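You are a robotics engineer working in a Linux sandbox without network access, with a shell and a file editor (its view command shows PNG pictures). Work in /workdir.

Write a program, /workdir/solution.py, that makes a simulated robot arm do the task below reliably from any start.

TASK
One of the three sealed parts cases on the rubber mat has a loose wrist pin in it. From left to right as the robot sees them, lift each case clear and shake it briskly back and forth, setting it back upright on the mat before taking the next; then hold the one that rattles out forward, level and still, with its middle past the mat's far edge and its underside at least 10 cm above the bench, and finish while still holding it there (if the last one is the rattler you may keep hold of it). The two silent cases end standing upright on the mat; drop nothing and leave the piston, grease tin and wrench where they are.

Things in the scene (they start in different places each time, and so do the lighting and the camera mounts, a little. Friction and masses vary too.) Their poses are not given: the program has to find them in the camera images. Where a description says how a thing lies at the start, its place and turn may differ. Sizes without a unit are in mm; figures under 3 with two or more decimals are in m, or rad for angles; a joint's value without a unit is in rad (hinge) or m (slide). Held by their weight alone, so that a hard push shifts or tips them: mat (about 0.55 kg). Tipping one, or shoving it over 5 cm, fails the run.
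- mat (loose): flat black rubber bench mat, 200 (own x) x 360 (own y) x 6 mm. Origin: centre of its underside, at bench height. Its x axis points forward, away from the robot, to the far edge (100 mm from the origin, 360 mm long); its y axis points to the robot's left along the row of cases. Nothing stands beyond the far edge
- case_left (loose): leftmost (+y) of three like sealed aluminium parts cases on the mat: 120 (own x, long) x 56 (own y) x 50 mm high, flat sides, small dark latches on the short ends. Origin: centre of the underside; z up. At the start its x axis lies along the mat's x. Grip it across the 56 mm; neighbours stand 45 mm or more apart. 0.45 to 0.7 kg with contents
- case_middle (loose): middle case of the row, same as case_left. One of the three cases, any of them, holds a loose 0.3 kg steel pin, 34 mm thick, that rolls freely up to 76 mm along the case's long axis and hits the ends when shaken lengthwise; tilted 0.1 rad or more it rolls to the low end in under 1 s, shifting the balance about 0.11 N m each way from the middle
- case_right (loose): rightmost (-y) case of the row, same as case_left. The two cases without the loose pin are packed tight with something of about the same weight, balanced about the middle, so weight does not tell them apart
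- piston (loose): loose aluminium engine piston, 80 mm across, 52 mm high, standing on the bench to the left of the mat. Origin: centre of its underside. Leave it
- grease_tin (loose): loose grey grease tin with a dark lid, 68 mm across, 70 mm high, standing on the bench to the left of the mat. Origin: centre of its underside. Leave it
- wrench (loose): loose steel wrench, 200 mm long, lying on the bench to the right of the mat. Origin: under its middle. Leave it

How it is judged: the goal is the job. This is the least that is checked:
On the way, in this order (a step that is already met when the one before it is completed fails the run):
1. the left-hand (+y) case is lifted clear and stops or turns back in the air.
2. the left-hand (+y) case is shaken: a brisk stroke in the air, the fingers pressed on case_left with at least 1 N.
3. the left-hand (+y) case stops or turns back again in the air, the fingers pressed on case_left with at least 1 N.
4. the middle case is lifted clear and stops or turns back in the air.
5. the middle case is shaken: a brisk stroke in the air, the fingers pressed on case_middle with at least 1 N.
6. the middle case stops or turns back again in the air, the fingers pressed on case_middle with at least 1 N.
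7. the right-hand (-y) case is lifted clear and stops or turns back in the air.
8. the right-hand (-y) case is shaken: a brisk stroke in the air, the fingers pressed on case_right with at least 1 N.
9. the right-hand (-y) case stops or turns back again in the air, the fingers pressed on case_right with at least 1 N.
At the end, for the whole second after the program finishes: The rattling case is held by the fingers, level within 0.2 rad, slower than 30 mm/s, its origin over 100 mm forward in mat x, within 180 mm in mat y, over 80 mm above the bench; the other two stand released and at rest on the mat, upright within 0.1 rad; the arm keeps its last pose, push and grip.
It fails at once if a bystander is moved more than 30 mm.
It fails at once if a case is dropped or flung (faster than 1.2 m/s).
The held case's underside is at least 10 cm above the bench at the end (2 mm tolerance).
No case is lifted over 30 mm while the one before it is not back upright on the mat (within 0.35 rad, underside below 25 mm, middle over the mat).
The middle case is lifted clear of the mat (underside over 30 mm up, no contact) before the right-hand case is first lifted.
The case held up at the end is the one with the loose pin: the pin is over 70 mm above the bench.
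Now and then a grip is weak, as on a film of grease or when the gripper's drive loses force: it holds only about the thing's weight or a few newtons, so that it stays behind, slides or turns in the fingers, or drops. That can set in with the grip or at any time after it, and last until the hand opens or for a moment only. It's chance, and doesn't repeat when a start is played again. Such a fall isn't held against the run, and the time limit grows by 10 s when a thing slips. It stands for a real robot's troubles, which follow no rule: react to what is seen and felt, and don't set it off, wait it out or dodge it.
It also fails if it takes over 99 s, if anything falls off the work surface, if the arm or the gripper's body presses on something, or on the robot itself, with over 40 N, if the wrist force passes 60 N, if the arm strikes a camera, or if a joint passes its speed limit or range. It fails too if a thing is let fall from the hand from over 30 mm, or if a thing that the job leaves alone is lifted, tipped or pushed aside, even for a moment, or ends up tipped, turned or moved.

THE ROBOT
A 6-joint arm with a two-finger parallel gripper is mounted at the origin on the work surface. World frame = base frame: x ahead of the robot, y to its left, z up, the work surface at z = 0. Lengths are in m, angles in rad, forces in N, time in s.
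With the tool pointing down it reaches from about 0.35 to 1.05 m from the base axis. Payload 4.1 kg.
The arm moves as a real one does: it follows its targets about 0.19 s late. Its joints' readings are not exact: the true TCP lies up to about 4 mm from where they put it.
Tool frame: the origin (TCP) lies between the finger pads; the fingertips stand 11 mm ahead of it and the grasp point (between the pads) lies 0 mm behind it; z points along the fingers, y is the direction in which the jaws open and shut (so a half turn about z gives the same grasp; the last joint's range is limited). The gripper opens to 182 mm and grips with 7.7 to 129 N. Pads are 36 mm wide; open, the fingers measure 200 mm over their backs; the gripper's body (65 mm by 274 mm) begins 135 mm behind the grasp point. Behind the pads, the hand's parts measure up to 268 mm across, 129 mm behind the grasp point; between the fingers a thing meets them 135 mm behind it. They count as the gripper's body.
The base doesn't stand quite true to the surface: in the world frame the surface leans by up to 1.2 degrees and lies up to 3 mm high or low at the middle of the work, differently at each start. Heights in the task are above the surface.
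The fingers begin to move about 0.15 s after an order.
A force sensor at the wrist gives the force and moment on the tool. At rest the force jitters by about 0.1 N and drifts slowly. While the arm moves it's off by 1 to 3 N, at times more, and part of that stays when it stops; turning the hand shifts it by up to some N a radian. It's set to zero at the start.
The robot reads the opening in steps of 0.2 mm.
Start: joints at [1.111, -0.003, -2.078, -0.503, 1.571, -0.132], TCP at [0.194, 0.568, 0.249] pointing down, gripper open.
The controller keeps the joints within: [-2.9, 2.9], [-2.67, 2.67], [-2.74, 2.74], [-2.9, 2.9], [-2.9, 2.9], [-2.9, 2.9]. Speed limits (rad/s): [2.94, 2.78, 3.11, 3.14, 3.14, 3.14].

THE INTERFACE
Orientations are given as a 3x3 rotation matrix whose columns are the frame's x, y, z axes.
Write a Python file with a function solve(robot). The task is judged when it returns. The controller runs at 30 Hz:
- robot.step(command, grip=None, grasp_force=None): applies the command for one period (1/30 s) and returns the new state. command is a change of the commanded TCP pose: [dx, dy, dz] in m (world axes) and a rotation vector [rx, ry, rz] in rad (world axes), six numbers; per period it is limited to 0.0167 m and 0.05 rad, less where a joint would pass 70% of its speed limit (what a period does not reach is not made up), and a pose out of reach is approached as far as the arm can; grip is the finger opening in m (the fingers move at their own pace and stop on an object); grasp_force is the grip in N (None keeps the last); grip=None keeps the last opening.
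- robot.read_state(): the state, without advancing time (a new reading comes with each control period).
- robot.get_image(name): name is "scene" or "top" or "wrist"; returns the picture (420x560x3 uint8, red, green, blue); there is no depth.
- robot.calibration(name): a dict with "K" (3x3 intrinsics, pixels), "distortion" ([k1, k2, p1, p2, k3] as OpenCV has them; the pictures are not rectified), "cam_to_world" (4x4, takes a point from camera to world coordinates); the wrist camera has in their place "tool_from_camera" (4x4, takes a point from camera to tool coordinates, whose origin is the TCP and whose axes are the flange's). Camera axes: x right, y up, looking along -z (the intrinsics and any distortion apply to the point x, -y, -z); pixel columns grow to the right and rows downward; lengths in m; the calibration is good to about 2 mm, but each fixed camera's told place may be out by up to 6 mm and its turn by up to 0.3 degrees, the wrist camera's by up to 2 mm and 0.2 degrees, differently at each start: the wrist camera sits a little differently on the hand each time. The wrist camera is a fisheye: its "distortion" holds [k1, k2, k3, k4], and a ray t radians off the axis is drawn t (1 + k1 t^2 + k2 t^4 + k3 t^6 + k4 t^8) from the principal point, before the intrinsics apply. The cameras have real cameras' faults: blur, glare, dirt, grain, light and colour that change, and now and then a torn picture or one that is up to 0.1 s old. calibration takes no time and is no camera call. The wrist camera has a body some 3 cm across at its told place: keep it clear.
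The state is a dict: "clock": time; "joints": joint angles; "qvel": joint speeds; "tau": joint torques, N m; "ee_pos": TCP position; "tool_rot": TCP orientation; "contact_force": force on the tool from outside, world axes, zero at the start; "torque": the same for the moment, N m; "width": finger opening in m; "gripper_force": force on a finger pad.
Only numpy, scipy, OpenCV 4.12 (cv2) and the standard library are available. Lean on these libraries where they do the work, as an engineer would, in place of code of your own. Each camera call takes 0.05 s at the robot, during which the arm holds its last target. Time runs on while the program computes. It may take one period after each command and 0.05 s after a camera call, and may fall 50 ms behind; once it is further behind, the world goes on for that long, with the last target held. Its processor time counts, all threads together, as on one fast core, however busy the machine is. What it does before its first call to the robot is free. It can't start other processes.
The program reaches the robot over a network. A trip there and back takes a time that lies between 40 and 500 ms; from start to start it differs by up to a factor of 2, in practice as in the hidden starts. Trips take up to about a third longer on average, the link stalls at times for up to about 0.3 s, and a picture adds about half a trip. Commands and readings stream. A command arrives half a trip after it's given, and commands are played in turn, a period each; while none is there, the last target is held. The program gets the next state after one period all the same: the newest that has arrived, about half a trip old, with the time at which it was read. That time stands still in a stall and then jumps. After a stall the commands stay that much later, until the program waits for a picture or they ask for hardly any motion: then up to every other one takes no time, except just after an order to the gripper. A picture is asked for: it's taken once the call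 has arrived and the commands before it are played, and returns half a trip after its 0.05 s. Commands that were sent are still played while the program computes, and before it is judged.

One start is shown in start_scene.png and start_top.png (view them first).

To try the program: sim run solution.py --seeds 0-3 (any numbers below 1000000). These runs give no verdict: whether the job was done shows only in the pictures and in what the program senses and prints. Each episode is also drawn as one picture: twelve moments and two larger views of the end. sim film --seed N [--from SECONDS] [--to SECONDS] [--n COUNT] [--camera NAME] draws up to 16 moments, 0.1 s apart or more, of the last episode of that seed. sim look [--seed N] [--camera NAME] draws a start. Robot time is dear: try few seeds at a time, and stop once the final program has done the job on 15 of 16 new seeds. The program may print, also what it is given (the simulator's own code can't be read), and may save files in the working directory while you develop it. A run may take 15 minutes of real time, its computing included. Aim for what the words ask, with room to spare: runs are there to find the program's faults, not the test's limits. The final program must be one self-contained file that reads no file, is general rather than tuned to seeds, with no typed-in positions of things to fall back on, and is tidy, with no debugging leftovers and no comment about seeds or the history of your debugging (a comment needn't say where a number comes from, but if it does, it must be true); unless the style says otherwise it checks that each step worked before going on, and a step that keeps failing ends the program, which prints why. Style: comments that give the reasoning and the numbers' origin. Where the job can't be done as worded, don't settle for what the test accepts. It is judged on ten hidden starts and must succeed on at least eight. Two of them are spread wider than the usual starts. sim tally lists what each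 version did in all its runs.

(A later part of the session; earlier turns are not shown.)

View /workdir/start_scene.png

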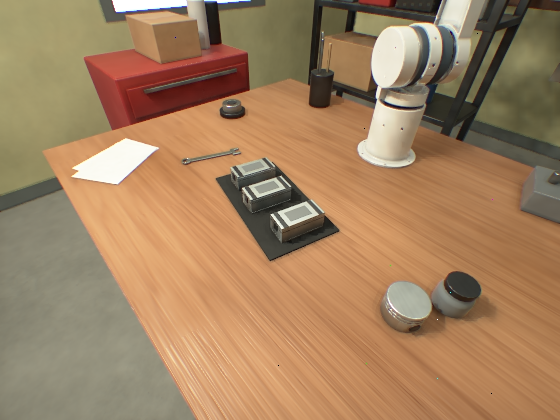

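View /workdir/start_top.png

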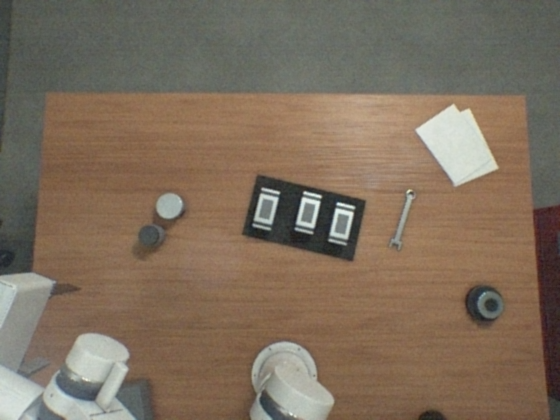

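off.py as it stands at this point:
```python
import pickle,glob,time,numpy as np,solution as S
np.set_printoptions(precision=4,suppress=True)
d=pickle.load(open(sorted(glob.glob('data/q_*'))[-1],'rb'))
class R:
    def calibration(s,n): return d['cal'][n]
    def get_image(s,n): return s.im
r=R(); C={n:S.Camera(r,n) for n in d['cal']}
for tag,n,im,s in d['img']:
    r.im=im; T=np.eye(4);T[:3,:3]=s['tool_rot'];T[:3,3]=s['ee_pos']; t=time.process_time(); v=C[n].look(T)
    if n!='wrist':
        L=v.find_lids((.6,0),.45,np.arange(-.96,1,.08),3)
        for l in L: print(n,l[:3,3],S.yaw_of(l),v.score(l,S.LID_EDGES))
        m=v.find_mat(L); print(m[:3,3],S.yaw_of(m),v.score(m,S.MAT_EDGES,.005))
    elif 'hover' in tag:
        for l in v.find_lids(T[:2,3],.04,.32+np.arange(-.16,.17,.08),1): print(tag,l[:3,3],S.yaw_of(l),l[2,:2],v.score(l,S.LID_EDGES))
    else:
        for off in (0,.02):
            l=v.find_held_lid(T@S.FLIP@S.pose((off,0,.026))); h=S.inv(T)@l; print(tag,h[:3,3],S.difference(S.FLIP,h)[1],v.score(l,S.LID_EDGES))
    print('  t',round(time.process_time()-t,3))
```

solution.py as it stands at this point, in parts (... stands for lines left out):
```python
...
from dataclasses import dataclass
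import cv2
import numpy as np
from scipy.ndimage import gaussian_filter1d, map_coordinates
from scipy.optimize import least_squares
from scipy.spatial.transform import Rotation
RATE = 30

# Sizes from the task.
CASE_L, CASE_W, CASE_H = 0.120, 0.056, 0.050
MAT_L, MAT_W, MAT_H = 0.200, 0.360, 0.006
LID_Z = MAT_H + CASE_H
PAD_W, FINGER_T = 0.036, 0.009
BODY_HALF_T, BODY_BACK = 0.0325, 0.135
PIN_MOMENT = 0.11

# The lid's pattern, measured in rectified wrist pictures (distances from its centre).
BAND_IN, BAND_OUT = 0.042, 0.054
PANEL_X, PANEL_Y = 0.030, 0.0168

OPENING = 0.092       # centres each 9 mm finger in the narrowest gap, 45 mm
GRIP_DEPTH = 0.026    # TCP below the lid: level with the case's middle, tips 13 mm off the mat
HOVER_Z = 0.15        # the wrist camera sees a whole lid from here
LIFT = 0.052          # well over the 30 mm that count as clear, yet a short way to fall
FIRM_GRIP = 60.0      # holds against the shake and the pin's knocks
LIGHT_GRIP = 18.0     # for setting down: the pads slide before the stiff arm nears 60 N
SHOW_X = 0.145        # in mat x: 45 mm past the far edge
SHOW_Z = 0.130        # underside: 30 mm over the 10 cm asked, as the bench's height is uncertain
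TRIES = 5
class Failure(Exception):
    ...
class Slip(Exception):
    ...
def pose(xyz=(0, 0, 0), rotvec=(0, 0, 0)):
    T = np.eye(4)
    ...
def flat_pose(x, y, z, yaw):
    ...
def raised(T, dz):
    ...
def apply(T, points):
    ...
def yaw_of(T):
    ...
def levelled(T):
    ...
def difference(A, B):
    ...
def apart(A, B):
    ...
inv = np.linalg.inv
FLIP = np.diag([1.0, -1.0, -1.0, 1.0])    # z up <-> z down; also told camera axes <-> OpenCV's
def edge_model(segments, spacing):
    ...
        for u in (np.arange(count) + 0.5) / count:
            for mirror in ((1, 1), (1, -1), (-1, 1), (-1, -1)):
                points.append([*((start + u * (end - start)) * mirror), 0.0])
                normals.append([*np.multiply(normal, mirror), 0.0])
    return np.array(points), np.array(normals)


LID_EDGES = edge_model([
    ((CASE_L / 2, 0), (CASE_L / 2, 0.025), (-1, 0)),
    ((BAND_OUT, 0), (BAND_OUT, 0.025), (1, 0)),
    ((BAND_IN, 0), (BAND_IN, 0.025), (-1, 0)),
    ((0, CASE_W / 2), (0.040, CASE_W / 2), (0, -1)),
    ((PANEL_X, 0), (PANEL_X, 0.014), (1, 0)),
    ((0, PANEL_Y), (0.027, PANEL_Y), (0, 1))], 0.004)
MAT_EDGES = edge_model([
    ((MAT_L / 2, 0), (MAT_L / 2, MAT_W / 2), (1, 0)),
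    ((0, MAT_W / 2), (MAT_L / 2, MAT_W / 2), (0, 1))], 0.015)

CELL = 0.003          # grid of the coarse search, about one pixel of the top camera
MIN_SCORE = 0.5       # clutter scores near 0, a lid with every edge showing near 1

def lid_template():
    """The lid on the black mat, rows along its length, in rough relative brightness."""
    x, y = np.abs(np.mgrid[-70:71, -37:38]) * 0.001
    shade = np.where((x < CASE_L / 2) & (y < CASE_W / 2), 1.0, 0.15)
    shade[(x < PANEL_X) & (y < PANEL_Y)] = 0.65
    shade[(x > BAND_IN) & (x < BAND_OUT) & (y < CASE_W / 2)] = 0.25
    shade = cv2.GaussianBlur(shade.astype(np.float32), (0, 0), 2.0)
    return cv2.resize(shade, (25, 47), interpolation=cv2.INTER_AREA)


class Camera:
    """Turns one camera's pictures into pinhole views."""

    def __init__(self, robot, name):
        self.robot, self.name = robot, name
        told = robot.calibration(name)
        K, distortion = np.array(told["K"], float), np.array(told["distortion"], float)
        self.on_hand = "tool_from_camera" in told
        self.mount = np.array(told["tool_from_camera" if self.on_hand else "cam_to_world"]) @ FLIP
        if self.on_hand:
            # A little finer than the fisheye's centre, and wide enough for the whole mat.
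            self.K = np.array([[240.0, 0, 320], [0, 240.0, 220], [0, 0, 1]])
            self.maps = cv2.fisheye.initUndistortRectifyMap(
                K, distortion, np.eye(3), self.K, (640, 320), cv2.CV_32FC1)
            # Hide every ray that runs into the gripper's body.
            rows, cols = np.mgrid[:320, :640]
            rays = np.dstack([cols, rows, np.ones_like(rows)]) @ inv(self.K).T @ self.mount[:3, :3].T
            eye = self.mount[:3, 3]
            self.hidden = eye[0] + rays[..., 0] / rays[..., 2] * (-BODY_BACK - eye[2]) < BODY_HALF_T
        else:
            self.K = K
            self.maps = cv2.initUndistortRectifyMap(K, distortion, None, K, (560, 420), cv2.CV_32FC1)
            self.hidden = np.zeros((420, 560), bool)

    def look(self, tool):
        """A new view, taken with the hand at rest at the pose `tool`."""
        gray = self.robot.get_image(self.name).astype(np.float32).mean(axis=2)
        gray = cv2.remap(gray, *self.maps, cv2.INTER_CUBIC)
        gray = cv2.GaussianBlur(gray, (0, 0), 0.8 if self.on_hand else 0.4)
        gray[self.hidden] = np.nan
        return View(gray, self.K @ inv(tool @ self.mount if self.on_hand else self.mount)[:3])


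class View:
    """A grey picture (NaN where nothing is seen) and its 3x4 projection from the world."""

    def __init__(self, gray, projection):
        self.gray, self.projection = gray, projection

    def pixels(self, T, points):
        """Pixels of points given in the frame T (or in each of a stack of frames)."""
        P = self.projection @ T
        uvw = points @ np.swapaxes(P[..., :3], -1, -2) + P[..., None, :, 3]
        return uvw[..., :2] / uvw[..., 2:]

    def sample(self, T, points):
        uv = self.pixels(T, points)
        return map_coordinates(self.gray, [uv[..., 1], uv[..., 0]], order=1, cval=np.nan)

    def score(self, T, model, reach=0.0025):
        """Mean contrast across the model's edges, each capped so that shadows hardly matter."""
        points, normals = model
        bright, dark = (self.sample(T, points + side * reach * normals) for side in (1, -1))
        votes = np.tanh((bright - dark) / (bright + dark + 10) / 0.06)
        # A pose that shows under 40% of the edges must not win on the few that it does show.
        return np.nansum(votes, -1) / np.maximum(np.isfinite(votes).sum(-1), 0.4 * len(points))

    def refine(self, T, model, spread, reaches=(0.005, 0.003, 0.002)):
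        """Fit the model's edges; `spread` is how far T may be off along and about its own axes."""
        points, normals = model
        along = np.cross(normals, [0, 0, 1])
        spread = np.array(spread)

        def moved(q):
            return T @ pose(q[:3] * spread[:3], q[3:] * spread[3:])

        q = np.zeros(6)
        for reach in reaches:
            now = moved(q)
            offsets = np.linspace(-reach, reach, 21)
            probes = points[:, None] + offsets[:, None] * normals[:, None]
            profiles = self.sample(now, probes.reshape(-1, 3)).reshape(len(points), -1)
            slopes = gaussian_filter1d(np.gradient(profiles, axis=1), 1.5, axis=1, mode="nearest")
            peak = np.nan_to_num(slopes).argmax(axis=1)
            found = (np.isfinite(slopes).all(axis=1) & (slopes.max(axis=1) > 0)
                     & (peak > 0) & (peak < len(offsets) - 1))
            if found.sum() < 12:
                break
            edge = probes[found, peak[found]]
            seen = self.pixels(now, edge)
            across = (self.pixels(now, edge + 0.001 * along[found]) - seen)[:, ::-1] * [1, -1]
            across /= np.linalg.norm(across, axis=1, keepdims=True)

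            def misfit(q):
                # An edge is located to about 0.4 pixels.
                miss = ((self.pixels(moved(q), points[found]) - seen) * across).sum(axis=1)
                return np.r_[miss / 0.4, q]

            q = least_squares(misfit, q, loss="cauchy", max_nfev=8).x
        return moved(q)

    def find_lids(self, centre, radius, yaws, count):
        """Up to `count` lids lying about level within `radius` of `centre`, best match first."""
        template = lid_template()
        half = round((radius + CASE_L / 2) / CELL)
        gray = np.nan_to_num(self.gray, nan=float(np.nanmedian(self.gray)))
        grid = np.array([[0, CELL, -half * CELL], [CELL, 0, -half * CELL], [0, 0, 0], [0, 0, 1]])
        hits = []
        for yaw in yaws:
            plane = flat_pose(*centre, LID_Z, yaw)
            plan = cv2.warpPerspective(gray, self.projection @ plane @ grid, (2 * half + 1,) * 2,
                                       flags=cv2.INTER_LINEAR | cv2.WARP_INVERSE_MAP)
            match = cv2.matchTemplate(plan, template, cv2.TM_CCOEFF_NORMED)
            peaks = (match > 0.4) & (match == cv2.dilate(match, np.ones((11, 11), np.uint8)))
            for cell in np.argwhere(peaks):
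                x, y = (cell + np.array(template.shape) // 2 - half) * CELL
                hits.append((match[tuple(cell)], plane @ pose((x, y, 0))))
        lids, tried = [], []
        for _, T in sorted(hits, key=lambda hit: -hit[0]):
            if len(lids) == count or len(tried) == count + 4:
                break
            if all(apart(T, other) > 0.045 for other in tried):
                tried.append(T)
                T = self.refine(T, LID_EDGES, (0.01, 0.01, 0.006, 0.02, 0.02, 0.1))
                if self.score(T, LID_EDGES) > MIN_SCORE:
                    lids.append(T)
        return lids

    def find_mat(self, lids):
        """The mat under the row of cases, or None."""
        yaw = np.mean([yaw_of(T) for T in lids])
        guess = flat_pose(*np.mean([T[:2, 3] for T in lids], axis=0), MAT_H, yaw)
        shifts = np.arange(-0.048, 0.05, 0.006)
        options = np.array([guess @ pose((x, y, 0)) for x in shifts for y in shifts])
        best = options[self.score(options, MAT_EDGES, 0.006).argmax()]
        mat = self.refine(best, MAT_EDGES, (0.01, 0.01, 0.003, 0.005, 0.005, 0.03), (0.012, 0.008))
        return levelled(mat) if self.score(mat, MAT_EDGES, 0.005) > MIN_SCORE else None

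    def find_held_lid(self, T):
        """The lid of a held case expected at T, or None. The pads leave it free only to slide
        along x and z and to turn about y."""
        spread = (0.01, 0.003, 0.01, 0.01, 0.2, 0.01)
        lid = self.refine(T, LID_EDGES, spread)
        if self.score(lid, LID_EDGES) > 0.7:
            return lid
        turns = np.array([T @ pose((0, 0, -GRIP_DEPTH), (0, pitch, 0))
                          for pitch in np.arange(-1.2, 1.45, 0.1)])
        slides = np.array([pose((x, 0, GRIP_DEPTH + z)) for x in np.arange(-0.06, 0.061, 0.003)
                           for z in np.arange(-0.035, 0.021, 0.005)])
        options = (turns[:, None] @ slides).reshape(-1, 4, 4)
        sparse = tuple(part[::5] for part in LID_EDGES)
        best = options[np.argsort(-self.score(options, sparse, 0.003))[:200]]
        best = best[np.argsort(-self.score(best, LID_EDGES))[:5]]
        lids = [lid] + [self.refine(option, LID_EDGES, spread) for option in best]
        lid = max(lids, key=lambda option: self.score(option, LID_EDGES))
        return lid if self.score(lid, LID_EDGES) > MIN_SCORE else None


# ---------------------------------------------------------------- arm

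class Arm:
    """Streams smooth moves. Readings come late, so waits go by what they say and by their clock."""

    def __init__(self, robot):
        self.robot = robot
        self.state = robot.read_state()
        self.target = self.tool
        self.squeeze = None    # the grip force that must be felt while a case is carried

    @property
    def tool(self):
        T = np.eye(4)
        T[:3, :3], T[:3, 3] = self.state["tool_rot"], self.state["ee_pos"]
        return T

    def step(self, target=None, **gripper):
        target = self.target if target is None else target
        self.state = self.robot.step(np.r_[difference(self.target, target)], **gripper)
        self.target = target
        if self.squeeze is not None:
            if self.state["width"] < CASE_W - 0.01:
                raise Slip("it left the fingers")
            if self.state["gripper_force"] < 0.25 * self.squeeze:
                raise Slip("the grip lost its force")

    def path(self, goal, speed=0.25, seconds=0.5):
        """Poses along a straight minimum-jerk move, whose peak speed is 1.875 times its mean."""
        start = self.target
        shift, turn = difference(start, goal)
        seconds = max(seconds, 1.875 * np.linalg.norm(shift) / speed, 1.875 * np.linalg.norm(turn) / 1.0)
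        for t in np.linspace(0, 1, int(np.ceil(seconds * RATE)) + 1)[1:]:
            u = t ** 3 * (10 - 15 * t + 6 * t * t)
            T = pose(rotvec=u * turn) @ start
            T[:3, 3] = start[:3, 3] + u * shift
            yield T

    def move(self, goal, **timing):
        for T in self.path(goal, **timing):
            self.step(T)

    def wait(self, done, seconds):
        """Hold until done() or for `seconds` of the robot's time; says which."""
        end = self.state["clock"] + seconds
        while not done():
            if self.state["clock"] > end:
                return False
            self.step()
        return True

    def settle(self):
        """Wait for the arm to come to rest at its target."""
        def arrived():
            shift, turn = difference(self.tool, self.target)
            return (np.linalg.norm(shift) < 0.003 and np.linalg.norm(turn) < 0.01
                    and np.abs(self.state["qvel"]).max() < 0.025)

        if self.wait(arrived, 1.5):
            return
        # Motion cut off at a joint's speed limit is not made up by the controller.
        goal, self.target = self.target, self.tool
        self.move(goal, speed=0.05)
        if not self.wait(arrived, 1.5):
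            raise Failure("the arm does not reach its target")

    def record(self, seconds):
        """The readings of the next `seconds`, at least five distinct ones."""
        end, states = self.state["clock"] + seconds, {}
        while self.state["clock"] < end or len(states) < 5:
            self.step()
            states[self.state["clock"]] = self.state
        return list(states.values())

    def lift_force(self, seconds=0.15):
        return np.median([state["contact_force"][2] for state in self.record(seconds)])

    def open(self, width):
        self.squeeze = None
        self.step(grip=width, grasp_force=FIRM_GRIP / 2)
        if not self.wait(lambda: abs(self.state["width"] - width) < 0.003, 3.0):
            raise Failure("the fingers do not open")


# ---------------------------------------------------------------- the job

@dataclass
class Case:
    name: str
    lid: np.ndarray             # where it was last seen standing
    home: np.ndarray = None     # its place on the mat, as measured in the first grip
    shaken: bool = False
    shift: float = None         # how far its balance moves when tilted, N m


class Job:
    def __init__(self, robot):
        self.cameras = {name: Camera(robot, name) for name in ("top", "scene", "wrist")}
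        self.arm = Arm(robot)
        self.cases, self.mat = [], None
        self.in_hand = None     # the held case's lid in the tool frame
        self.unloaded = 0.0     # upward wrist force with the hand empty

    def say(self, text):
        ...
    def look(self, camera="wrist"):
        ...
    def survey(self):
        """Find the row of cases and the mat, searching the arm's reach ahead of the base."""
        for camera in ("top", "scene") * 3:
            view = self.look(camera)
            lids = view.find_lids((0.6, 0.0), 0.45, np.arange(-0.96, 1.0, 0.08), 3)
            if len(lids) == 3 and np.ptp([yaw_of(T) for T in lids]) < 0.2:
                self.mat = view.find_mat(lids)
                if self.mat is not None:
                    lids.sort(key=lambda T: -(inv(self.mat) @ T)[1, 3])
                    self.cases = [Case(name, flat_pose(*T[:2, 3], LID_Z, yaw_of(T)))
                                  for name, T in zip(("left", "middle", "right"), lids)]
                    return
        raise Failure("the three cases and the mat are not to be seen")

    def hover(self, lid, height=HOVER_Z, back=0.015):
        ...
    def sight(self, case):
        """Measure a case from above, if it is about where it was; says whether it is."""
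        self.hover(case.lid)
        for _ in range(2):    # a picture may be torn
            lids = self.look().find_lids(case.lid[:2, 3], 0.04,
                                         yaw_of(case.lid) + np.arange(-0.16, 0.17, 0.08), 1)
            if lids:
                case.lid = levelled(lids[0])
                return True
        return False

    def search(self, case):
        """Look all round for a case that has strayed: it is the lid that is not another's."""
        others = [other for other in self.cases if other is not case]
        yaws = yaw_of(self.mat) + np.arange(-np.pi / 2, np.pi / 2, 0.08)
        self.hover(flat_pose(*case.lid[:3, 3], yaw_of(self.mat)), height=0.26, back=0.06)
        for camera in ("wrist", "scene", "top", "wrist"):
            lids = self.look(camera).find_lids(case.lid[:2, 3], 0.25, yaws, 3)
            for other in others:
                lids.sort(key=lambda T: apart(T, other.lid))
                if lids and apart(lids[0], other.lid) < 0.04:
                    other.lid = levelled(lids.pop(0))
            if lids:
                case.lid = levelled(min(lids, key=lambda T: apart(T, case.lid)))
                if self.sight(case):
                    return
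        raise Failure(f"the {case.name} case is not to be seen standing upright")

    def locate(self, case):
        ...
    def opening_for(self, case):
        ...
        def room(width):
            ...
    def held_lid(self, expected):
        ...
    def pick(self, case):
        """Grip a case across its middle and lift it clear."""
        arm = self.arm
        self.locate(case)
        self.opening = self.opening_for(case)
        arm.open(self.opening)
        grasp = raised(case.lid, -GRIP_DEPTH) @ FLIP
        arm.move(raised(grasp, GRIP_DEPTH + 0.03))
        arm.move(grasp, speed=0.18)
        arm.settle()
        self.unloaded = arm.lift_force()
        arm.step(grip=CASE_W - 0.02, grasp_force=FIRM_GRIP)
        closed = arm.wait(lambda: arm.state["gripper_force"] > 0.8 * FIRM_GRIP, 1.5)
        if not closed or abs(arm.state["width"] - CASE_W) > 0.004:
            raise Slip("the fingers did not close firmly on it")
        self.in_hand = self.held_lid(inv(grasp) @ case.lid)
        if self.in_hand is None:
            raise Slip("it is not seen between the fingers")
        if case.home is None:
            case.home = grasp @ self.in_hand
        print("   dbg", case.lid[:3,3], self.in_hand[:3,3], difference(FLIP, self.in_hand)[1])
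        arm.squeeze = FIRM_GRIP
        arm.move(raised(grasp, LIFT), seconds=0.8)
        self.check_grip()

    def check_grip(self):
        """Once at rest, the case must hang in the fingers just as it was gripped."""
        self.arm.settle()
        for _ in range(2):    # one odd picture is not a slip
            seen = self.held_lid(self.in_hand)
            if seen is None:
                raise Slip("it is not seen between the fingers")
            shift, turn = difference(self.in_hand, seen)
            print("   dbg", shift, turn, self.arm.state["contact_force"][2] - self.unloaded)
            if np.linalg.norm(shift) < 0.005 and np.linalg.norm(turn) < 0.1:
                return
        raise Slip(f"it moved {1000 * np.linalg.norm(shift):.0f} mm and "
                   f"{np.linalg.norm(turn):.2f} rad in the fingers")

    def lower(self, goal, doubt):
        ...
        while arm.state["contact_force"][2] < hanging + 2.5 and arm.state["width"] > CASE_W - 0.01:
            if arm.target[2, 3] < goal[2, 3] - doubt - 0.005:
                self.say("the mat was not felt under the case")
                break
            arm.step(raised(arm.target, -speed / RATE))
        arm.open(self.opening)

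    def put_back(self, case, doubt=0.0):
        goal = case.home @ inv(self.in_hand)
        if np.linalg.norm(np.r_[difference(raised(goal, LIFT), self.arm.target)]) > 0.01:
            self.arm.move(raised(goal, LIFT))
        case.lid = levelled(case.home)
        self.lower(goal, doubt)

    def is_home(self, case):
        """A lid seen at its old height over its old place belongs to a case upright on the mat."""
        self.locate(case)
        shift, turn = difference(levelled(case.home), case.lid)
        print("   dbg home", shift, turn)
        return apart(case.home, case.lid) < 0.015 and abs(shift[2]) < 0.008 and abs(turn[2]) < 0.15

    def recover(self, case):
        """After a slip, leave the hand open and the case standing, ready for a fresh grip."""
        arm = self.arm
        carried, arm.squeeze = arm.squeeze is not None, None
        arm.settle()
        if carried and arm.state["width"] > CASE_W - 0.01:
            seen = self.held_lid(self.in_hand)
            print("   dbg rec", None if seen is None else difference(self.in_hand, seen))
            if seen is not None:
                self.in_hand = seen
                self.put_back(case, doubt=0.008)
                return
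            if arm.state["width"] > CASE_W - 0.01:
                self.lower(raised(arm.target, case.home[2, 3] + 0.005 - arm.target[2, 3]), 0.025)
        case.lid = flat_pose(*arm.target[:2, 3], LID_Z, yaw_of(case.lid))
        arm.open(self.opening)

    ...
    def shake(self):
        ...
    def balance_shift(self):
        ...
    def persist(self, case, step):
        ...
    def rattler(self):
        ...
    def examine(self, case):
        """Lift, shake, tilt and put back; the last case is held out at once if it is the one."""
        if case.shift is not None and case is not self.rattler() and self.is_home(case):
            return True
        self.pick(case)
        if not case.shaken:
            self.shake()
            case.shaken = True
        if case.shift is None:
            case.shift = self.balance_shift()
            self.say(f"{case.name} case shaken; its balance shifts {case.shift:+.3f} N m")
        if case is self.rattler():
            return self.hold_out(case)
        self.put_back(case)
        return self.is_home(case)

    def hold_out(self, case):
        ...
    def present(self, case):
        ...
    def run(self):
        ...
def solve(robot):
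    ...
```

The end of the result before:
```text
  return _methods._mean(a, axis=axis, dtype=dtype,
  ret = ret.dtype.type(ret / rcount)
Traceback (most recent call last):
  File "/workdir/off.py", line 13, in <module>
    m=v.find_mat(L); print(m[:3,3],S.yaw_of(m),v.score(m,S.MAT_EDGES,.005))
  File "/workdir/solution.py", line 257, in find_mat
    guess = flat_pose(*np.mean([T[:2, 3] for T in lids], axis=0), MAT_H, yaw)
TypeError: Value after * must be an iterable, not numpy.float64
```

```bash
cd /workdir; sed -i 's/        m=v.find_mat(L); print/        m=v.find_mat(L) if L else None\n        if m is not None: print/' off.py; python3 off.py
```

```text
  t 0.101
top [ 0.5872 -0.0035  0.0749] 0.3116514695160897 0.9799030010516827
top [0.5587 0.0982 0.0813] 0.31467925289686294 0.9753016936473358
top [0.514  0.2114 0.0936] 0.32727163258197395 0.9685955536671174
[ 0.5588  0.1076 -0.0021] 0.31322039837983073 0.9999467950118216
  t 0.129
0hover [0.5215 0.2124 0.0599] 0.3246261351359805 [-0.0071 -0.0072] 0.9962192111545138
  t 0.022
0hover [0.5213 0.212  0.0579] 0.32031426657476647 [-0.0101  0.0012] 0.9933147430419922
  t 0.022
0down [ 0.0087 -0.0006 -0.0595] [-0.04   -0.4844  0.0025] 0.599578857421875
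0down [ 0.0108 -0.0006 -0.0671] [-0.0045 -0.5501  0.0011] 0.5990459163014482
  t 0.247
  t 0.091
0close [ 0.002  -0.0015 -0.0285] [ 0.0025 -0.0705 -0.002 ] 0.8267322116427951
0close [ 0.002  -0.0015 -0.0285] [ 0.0033 -0.0753 -0.0027] 0.8274381001790364
  t 0.126
0lift [ 0.002  -0.0015 -0.0289] [ 0.0009 -0.0918 -0.0029] 0.8197818713241749
0lift [ 0.0021 -0.0015 -0.0297] [ 0.0009 -0.1129 -0.0023] 0.8386967398903586
  t 0.126
0level [ 0.0021 -0.0015 -0.0293] [ 0.0007 -0.0975 -0.0017] 0.8320501500909979
0level [ 0.0021 -0.0015 -0.0297] [ 0.0007 -0.1085 -0.0025] 0.8337433554909446
  t 0.14
1hover [0.5663 0.0932 0.057 ] 0.3190752571553529 [-0.0097  0.0453] 0.9974070654975044
  t 0.023
1hover [0.5658 0.0938 0.0576] 0.31705516665695604 [-0.0351  0.0012] 0.9882139666327114
  t 0.021
1down [ 0.0021  0.0063 -0.0283] [ 0.0839 -0.0568  0.0037] 0.9892116932386763
1down [ 0.0058  0.0024 -0.048 ] [-0.0052 -0.3601  0.0015] 0.7108455036961755
  t 0.231
1close [ 0.0023 -0.0014 -0.0228] [ 0.0024  0.0653 -0.0011] 0.8610716078016493
1close [ 0.0023 -0.0014 -0.0229] [ 0.0029  0.062  -0.0009] 0.8610117594401042
  t 0.138
1lift [ 0.0021 -0.0014 -0.0256] [ 0.0018 -0.0262 -0.0023] 0.8256011962890625
1lift [ 0.0022 -0.0014 -0.0238] [ 0.0021  0.0348 -0.0027] 0.8332138061523438
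  t 0.143
1level [ 0.0022 -0.0014 -0.0237] [ 0.0029  0.0417 -0.0019] 0.8417434692382812
1level [ 0.0023 -0.0014 -0.0232] [ 0.0021  0.0536 -0.0006] 0.8449356926812066
  t 0.143
2hover [ 0.5945 -0.011   0.0577] 0.3210409997396812 [-0.0093  0.0197] 0.9978073967827691
  t 0.021
2hover [ 0.5943 -0.0104  0.0578] 0.3250890032837712 [-0.0029 -0.0009] 0.9924695289741128
  t 0.023
Traceback (most recent call last):
  File "/workdir/off.py", line 19, in <module>
    l=v.find_held_lid(T@S.FLIP@S.pose((off,0,.026))); h=S.inv(T)@l; print(tag,h[:3,3],S.difference(S.FLIP,h)[1],v.score(l,S.LID_EDGES))
                                                        ~~~~~~~~^~
ValueError: matmul: Input operand 1 does not have enough dimensions (has 0, gufunc core with signature (n?,k),(k,m?)->(n?,m?) requires 1)
```

```bash
cd /workdir; cat > off2.py <<'E'
import pickle,glob,time,cv2,numpy as np,solution as S
np.set_printoptions(precision=4,suppress=True)
d=pickle.load(open(sorted(glob.glob('data/q_*'))[-1],'rb'))
class R:
    def calibration(s,n): return d['cal'][n]
    def get_image(s,n): return s.im
r=R(); C={n:S.Camera(r,n) for n in d['cal']}; out=[]
C['wrist'].hidden[:]=False
for tag,n,im,s in d['img']:
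    r.im=im; T=np.eye(4);T[:3,:3]=s['tool_rot'];T[:3,3]=s['ee_pos']; v=C[n].look(T)
    if n=='scene' and tag=='':
        for p in [(.5215,.2124),(.5663,.0932),(.5945,-.011)]:
            l=S.flat_pose(*p,.057,.32); l2=v.refine(l,S.LID_EDGES,(.01,.01,.002,.02,.02,.1)); print(v.score(l,S.LID_EDGES),v.score(l2,S.LID_EDGES),l2[:3,3])
        half=100;CELL=.003
        grid = np.array([[0, CELL, -half * CELL], [CELL, 0, -half * CELL], [0, 0, 0], [0, 0, 1]])
        plan=cv2.warpPerspective(v.gray,v.projection@S.flat_pose(.6,0,.056,.32)@grid,(201,201),flags=cv2.INTER_LINEAR|cv2.WARP_INVERSE_MAP)
        m=cv2.matchTemplate(plan,S.lid_template(),cv2.TM_CCOEFF_NORMED); print(m.max())
    if 'lift' in tag or 'close' in tag:
        l=T@S.FLIP@S.pose((.002,.0014,.025)); uv=v.pixels(l,S.LID_EDGES[0]); c=v.pixels(l,np.zeros((1,3)))[0].astype(int)
        g=cv2.resize(v.gray[c[1]-80:c[1]+40,c[0]-55:c[0]+55]*2,None,fx=5,fy=5,interpolation=cv2.INTER_CUBIC).clip(0,255).astype('u1'); g=np.dstack([g]*3)
        for p in uv: cv2.circle(g,tuple(((p-c+[55,80]+.5)*5).astype(int)),1,(0,0,255),-1)
        out.append(g)
cv2.imwrite('m.png',np.vstack([np.hstack(out[::2]),np.hstack(out[1::2])]))
E
python3 off2.py
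```

View /workdir/m.png

```text
0.2842629750569661 0.3338811825483273 [0.5214 0.2096 0.0556]
0.28233958513308793 0.38888256366436297 [0.5675 0.094  0.0569]
-0.21558372790996844 0.16090992169502455 [ 0.5941 -0.0079  0.0568]
0.76068956
```

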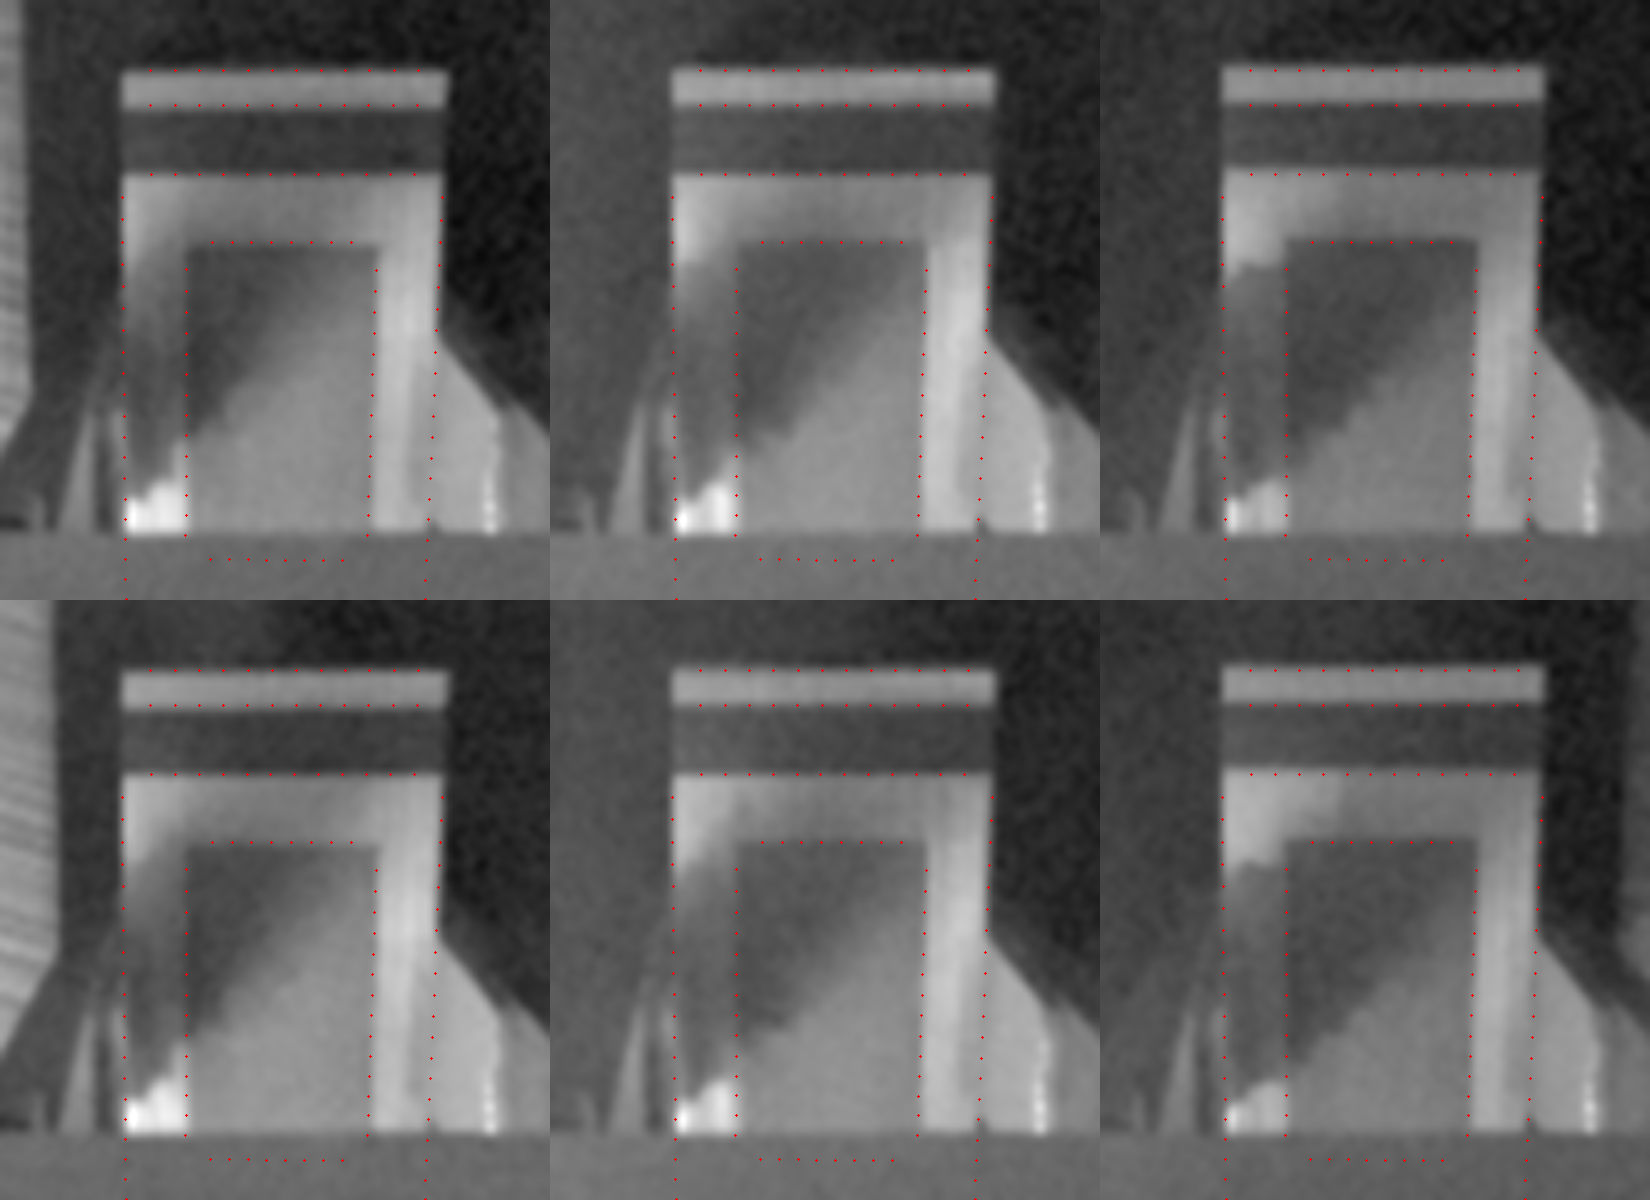

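```bash
cd /workdir; python3 - <<'E'
s=open('solution.py').read()
def rep(a,b):
    global s
    assert s.count(a)==1,(s.count(a),a); s=s.replace(a,b)
rep('''LID_EDGES = edge_model([
    ((CASE_L / 2, 0), (CASE_L / 2, 0.025), (-1, 0)),
    ((BAND_OUT, 0), (BAND_OUT, 0.025), (1, 0)),
    ((BAND_IN, 0), (BAND_IN, 0.025), (-1, 0)),
    ((0, CASE_W / 2), (0.040, CASE_W / 2), (0, -1)),
    ((PANEL_X, 0), (PANEL_X, 0.014), (1, 0)),
    ((0, PANEL_Y), (0.027, PANEL_Y), (0, 1))], 0.004)
''','''def lid_edges(sides_from):
    """The lid's edges, each stopping short of its corners; the long sides begin at `sides_from`."""
    return edge_model([
        ((CASE_L / 2, 0), (CASE_L / 2, 0.025), (-1, 0)),
        ((BAND_OUT, 0), (BAND_OUT, 0.025), (1, 0)),
        ((BAND_IN, 0), (BAND_IN, 0.025), (-1, 0)),
        ((sides_from, CASE_W / 2), (0.040, CASE_W / 2), (0, -1)),
        ((0.055, CASE_W / 2), (0.059, CASE_W / 2), (0, -1)),
        ((PANEL_X, 0), (PANEL_X, 0.014), (1, 0)),
        ((0, PANEL_Y), (0.027, PANEL_Y), (0, 1))], 0.003)


LID_EDGES = lid_edges(0.0)
HELD_EDGES = lid_edges(0.022)    # beside the shiny fingers the sides give no clean edge
''')
a=s.index('    def find_held_lid'); b=s.index('# ---------------------------------------------------------------- arm')
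s=s[:a]+s[a:b].replace('LID_EDGES','HELD_EDGES')+s[b:]
rep("BODY_HALF_T, BODY_BACK = 0.0325, 0.135\n","")
rep("PANEL_X, PANEL_Y = 0.030, 0.0168\n","PANEL_X, PANEL_Y = 0.030, 0.0168\n# The hand's body hides what lies behind this line (tool x, z); also from wrist pictures.\nBODY_EDGE = (0.028, -0.135)\n")
rep("(-BODY_BACK - eye[2]) < BODY_HALF_T","(BODY_EDGE[1] - eye[2]) < BODY_EDGE[0]")
rep("def find_lids(self, centre, radius, yaws, count):","def find_lids(self, centre, radius, yaws, count, z_spread=0.0003):")
rep('''`centre`, best match first."""''','''`centre`, best match first.
        Only from close by does a lid's size tell its height, so by default that is not fitted."""''')
rep("(0.01, 0.01, 0.006, 0.02, 0.02, 0.1)","(0.01, 0.01, z_spread, 0.01, 0.01, 0.1)")
rep("np.arange(-0.16, 0.17, 0.08), 1)","np.arange(-0.16, 0.17, 0.08), 1, z_spread=0.006)")
rep('for name in ("top", "scene", "wrist")','for name in ("top", "wrist")')
rep('''        for camera in ("top", "scene") * 3:
''','''        for camera in ("top",) * 3 + ("wrist",) * 3:
            if camera == "wrist":
                self.hover(flat_pose(0.45, 0, 0, 0), height=0.3)
''')
rep('("wrist", "scene", "top", "wrist")','("wrist", "wrist", "top")')
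open('solution.py','w').write(s)
E
sed -i "s/for n in d\['cal'\]}/for n in ('top','wrist')}/; s/    r.im=im; T=/    if n=='scene' or 'down' in tag: continue\n    r.im=im; T=/; s/,.08),1):/,.08),1,.006):/; s/S.difference(S.FLIP,h)\[1\],v.score(l,S.LID_EDGES)/S.apply(h,np.array([.04,0,0])),S.difference(S.FLIP,h)[1],v.score(l,S.HELD_EDGES)/" off.py; python3 off.py
```

```text
top [ 0.5907 -0.0038  0.056 ] 0.31878908514182186 0.9825905286348783
top [0.5627 0.0999 0.056 ] 0.3123651995094314 0.9794750947218674
top [0.5184 0.2181 0.056 ] 0.31562149632300035 0.9724024259127103
[ 0.5589  0.1076 -0.0021] 0.3129746682465122 0.9999466946250514
  t 0.13
0hover [0.5214 0.2124 0.06  ] 0.3239919047474836 [0.0021 0.0013] 0.9966672017024114
  t 0.022
0hover [0.5212 0.212  0.0576] 0.3197728276723531 [-0.0284 -0.0003] 0.9937987508653086
  t 0.024
0close [ 0.0021 -0.0014 -0.0291] [ 0.0419 -0.0015 -0.0257] [ 0.0013 -0.0867 -0.0023] 0.969088685278799
0close [ 0.0021 -0.0014 -0.0293] [ 0.0419 -0.0015 -0.0254] [ 0.0014 -0.0994 -0.0028] 0.9692926593855316
  t 0.149
0lift [ 0.0021 -0.0014 -0.0293] [ 0.0419 -0.0016 -0.0254] [-0.0002 -0.0967 -0.0041] 0.9681517657111672
0lift [ 0.0021 -0.0015 -0.0295] [ 0.0419 -0.0016 -0.0253] [-0.0005 -0.1046 -0.0028] 0.9676640828450521
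  t 0.142
0level [ 0.0022 -0.0014 -0.0297] [ 0.042  -0.0015 -0.0257] [-0.0003 -0.0998 -0.0015] 0.9679791319604013
0level [ 0.0021 -0.0014 -0.0293] [ 0.0419 -0.0015 -0.0254] [-0.0011 -0.0968 -0.002 ] 0.9683420517865349
  t 0.156
1hover [0.5663 0.0932 0.0567] 0.320361520450688 [-0.0149  0.0305] 0.9977067067072942
  t 0.027
1hover [0.5658 0.0938 0.0573] 0.31848574760435117 [-0.0037  0.0031] 0.9898459774324264
  t 0.025
1close [ 0.0021 -0.0012 -0.0261] [ 0.0421 -0.0014 -0.0243] [ 0.0007 -0.0448 -0.0045] 0.9793486228355994
1close [ 0.0021 -0.0013 -0.0262] [ 0.0421 -0.0014 -0.0242] [ 0.0012 -0.0515 -0.004 ] 0.9793595534104568
  t 0.146
1lift [ 0.0021 -0.0014 -0.0269] [ 0.042  -0.0015 -0.0243] [ 0.0011 -0.0666 -0.0018] 0.964678072461895
1lift [ 0.0021 -0.0014 -0.0268] [ 0.042  -0.0015 -0.0244] [ 0.001  -0.0611 -0.0018] 0.9647612478218827
  t 0.136
1level [ 0.0022 -0.0014 -0.0271] [ 0.0421 -0.0015 -0.0249] [ 0.0016 -0.0548 -0.0012] 0.9695139866249234
1level [ 0.0022 -0.0014 -0.027 ] [ 0.0421 -0.0015 -0.0248] [ 0.0014 -0.0561 -0.0012] 0.9696617126464844
  t 0.136
2hover [ 0.5945 -0.011   0.0576] 0.32328857357802726 [0.01   0.0143] 0.9981043888972356
  t 0.025
2hover [ 0.5943 -0.0104  0.0576] 0.3230985237426565 [-0.0031 -0.0018] 0.9936270878232759
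  t 0.025
2close [ 0.0029 -0.0015 -0.0284] [ 0.0427 -0.0016 -0.0239] [ 0.0011 -0.1117 -0.0019] 0.9811678119734222
2close [ 0.0029 -0.0015 -0.0283] [ 0.0427 -0.0016 -0.024 ] [ 0.0004 -0.1065 -0.0024] 0.9813049914790135
  t 0.141
2lift [ 0.0028 -0.0014 -0.0275] [ 0.0427 -0.0015 -0.0238] [ 0.0011 -0.0927 -0.003 ] 0.9749652422391452
2lift [ 0.0029 -0.0014 -0.0278] [ 0.0427 -0.0015 -0.0238] [ 0.0009 -0.0993 -0.0026] 0.975155284103838
  t 0.138
2level [ 0.0027 -0.0013 -0.0263] [ 0.0427 -0.0015 -0.0236] [ 0.0004 -0.0677 -0.0054] 0.9749798407921424
2level [ 0.0028 -0.0013 -0.0267] [ 0.0426 -0.0015 -0.0236] [ 0.0004 -0.0775 -0.0047] 0.9752273559570312
  t 0.134
```

```bash
cd /workdir; python3 - <<'E'
s=open('solution.py').read()
def rep(a,b):
    global s
    assert s.count(a)==1,(s.count(a),a); s=s.replace(a,b)
rep("# its place on the mat, as measured in the first grip","# its place on the mat, as first seen from close by")
rep('''        self.in_hand = None     # the held case's lid in the tool frame
''','''        self.opening = OPENING
        self.in_hand = None     # the held case's lid in the tool frame
        self.as_gripped = None  # the same as the camera saw it, with the camera's bias
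        self.way_back = None    # the tool pose that stands the held case back in its place, if known
''')
rep('''        self.locate(case)
        self.opening =''','''        self.locate(case)
        if case.home is None:
            case.home = case.lid
        self.opening =''')
rep('''        self.in_hand = self.held_lid(inv(grasp) @ case.lid)
        if self.in_hand is None:
            raise Slip("it is not seen between the fingers")
        if case.home is None:
            case.home = grasp @ self.in_hand
        print("   dbg", case.lid[:3,3], self.in_hand[:3,3], difference(FLIP, self.in_hand)[1])
''','''        self.way_back = grasp if case.is_home() else None
        self.in_hand = inv(grasp) @ case.lid
        self.as_gripped = self.held_lid(self.in_hand)
        if self.as_gripped is None:
            raise Slip("it is not seen between the fingers")
        print("   dbg", case.lid[:3,3], apply(self.as_gripped, np.array([.04,0,0])), difference(FLIP, self.as_gripped)[1], self.opening)
''')
rep('''            seen = self.held_lid(self.in_hand)
            if seen is None:
                raise Slip("it is not seen between the fingers")
            shift, turn = difference(self.in_hand, seen)
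''','''            seen = self.held_lid(self.as_gripped)
            if seen is None:
                raise Slip("it is not seen between the fingers")
            # The far end is seen best: it repeats to 1 mm, the lid's slope only to 0.05 rad.
            far_end = pose((BAND_IN, 0, 0))
            shift, turn = difference(self.as_gripped @ far_end, seen @ far_end)
''')
rep("np.linalg.norm(shift) < 0.005 and np.linalg.norm(turn) < 0.1:","np.linalg.norm(shift) < 0.003 and np.linalg.norm(turn) < 0.15:")
a=s.index("    def put_back("); b=s.index("    def recover(")
s=s[:a]+'''    def put_back(self, case):
        """Stand the held case in its place. Retracing the lift is exact; otherwise the way
        down comes from the camera and is felt for."""
        goal, doubt = self.way_back, 0.0
        if goal is None:
            goal, doubt = case.home @ inv(self.in_hand), 0.008
            self.arm.move(raised(goal, LIFT))
            self.arm.settle()
        case.lid = case.home
        self.lower(goal, doubt)

    def stands_back(self, case):
        self.locate(case)
        print("   dbg home", *difference(case.home, case.lid))
        return case.is_home()

'''+s[b:]
rep('''            seen = self.held_lid(self.in_hand)
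            print("   dbg rec", None if seen is None else difference(self.in_hand, seen))
            if seen is not None:
                self.in_hand = seen
                self.put_back(case, doubt=0.008)
''','''            seen = self.held_lid(self.as_gripped)
            print("   dbg rec", None if seen is None else difference(self.as_gripped, seen))
            if seen is not None:
                self.in_hand, self.way_back = seen @ inv(self.as_gripped) @ self.in_hand, None
                self.put_back(case)
''')
s=s.replace("self.is_home(case)","self.stands_back(case)")
rep('''when tilted, N m

''','''when tilted, N m

    def is_home(self):
        """A lid at its old height over its old place belongs to a case upright on the mat."""
        shift, turn = difference(self.home, self.lid)
        return apart(self.home, self.lid) < 0.015 and abs(shift[2]) < 0.008 and abs(turn[2]) < 0.15

''')
open('solution.py','w').write(s)
E
cat solution.py wrap.py > dev.py; sim run dev.py --seeds 2-4
```

```text
seed 2: ran (58.05 s, 0.1 s of it while the program computed)
  peaks (forces smoothed over 0.04 s; joint_speed as a share of its limit): {'wrist_N': 27.99, 'joint_speed': 0.52}
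  printed:
       dbg [0.5517 0.0847 0.0603] [ 0.0412  0.0008 -0.0246] [-0.0028 -0.004  -0.0003] 0.09200000000000003
       dbg [ 0.      0.     -0.0001] [-0.0015  0.0043  0.0012] -5.776819681040866
       dbg [ 0.     -0.0001 -0.0003] [-0.0029 -0.0074  0.0018] -6.080004434425895
       dbg [-0.  0.  0.] [-0.0022  0.0062 -0.0008] -5.333876840716126
       dbg tilt [-0.0158 -3.4231  0.005 ] [np.float64(-0.6284240232103155), np.float64(0.5870625805459757), np.float64(0.14669720507655945)]
     16.2 s  left case shaken; its balance shifts +0.005 N m
       dbg home [ 0.0027 -0.0004  0.0016] [ 0.      0.     -0.0042]
       dbg [ 0.5121 -0.0298  0.0582] [ 0.0393  0.0007 -0.0234] [ 0.0011 -0.0219 -0.0034] 0.09200000000000003
       dbg [ 0.     -0.     -0.0001] [ 0.0004  0.0049 -0.0001] -5.587337036726118
       dbg [ 0.0001 -0.     -0.0005] [0.0009 0.006  0.0003] -5.886237210601392
       dbg [ 0.      0.     -0.0001] [ 0.0001  0.0079 -0.0007] -6.026072201993528
       dbg tilt [ 0.0019 -3.4837  0.0198] [np.float64(-0.6074569176133282), np.float64(0.6010581613056516), np.float64(0.15190402576812462)]
     35.0 s  middle case shaken; its balance shifts +0.020 N m
       dbg home [ 0.0008 -0.0005 -0.0002] [0.     0.     0.0047]
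       dbg [ 0.4823 -0.1463  0.0577] [ 0.0392  0.0007 -0.0224] [ 0.0019 -0.0275 -0.0012] 0.09200000000000003
       dbg [0.     0.0001 0.0001] [ 0.0003  0.0089 -0.0004] -5.778244154422293
       dbg [-0.      0.      0.0001] [ 0.0014 -0.008   0.0009] -6.090098117398332
       dbg [ 0.0001  0.     -0.0001] [ 0.0014 -0.0018  0.0006] -6.10112964076731
       dbg tilt [-0.0033 -3.4139  0.1114] [np.float64(-0.5087754617027818), np.float64(0.4916565057228814), np.float64(0.051863390558389816)]
     53.6 s  right case shaken; its balance shifts +0.111 N m
       dbg [ 0.0001  0.0001 -0.0006] [0.0001 0.0124 0.0008] -5.9355418754832385
     56.6 s  holding out the right case
    data/r_13431498.pkl
seed 3: ran (18.9 s, 0.08 s of it while the program computed)
  peaks (forces smoothed over 0.04 s; joint_speed as a share of its limit): {'wrist_N': 9.59, 'joint_speed': 0.33}
  printed:
       dbg [0.4131 0.0831 0.0567] [ 0.0401 -0.     -0.0245] [-0.0002 -0.0364 -0.0023] 0.09200000000000003
       dbg [0.     0.0001 0.0001] [-0.0007  0.0126  0.0001] -6.110155891168445
       dbg [ 0.  0. -0.] [ 0.0008  0.0143 -0.0011] -5.862389250426521
    Giving up: the arm does not reach its target
    data/r_13404226.pkl
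seed 4: ran (74.48 s, 0.09 s of it while the program computed)
  peaks (forces smoothed over 0.04 s; joint_speed as a share of its limit): {'wrist_N': 34.92, 'joint_speed': 0.54}
  printed:
       dbg [0.5244 0.1741 0.0591] [ 0.0415 -0.0001 -0.0244] [-0.0003 -0.0783  0.0002] 0.09200000000000003
       dbg [-0.0001  0.0001  0.0005] [-0.0006 -0.0039  0.0015] -5.737315883112498
       dbg [-0.0001  0.      0.0005] [-0.0003  0.0025  0.0004] -5.905869330028442
       dbg [-0.0001  0.0001  0.0004] [-0.     -0.0061  0.0021] -5.062195716249102
       dbg tilt [-0.0182 -3.3427  0.0084] [np.float64(-0.6118180576319745), np.float64(0.5673847160823765), np.float64(0.13679476883300945)]
     17.3 s  left case shaken; its balance shifts +0.008 N m
       dbg home [0.0031 0.0009 0.0017] [0.     0.     0.0038]
       dbg [0.4992 0.0597 0.0606] [ 0.0388 -0.0003 -0.0233] [ 0.0006 -0.0615 -0.0001] 0.09200000000000003
       dbg [-0.0001 -0.      0.0002] [ 0.0007 -0.0062 -0.0016] -4.834868824037802
       dbg [-0.0001  0.      0.0002] [ 0.0005 -0.0044  0.0004] -4.833981096774673
       dbg [-0.     -0.      0.0001] [ 0.0024  0.0002 -0.001 ] -5.15022768643996
       dbg tilt [-0.0061 -3.2258  0.0067] [np.float64(-0.5820647607961904), np.float64(0.5600831726879665), np.float64(0.144907022445925)]
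     36.5 s  middle case shaken; its balance shifts +0.007 N m
       dbg home [ 0.0008  0.0008 -0.0032] [ 0.      0.     -0.0005]
       dbg [ 0.4554 -0.0489  0.0592] [ 0.0394 -0.0002 -0.0247] [-0.0026 -0.0967 -0.0003] 0.09200000000000003
       dbg [-0.      0.      0.0005] [-0.0026 -0.0189  0.0018] -5.472180407140067
       dbg [-0.      0.0001  0.0006] [-0.0039 -0.0281  0.0027] -5.710461017419423
       dbg [ 0.     -0.      0.0007] [-0.0019 -0.0136 -0.0009] -5.503160786572705
       dbg tilt [-0.0048 -3.3628  0.1254] [np.float64(-0.4868467086073229), np.float64(0.46730102127712436), np.float64(0.033737901560678345)]
     56.2 s  right case shaken; its balance shifts +0.125 N m
       dbg [-0.0005 -0.0003  0.0042] [-0.0004 -0.1043 -0.0033] -5.587171511466498
       dbg [-0.0004 -0.0002  0.0041] [-0.0013 -0.1086 -0.0015] -5.587171511466498
     58.9 s  right case: it moved 4 mm and 0.11 rad in the fingers
       dbg rec (array([ 0.0001, -0.0001,  0.0004]), array([ 0.0007, -0.0966, -0.0033]))
       dbg [ 0.4588 -0.0498  0.056 ] [ 0.0414 -0.0002 -0.0285] [-0.0013 -0.1094  0.0015] 0.09200000000000003
       dbg [-0.     -0.      0.0002] [-0.0006  0.0024  0.    ] -5.748877334217444
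       dbg [-0.0002 -0.0001  0.0018] [ 0.0004 -0.0608  0.0014] -5.540779918822091
     73.0 s  holding out the right case
    data/r_13443494.pkl
seed 2 drawn, picture: /workdir/pics/film_5_2.png
seed 3 drawn, picture: /workdir/pics/film_5_3.png
seed 4 drawn, picture: /workdir/pics/film_5_4.png
3 run
```

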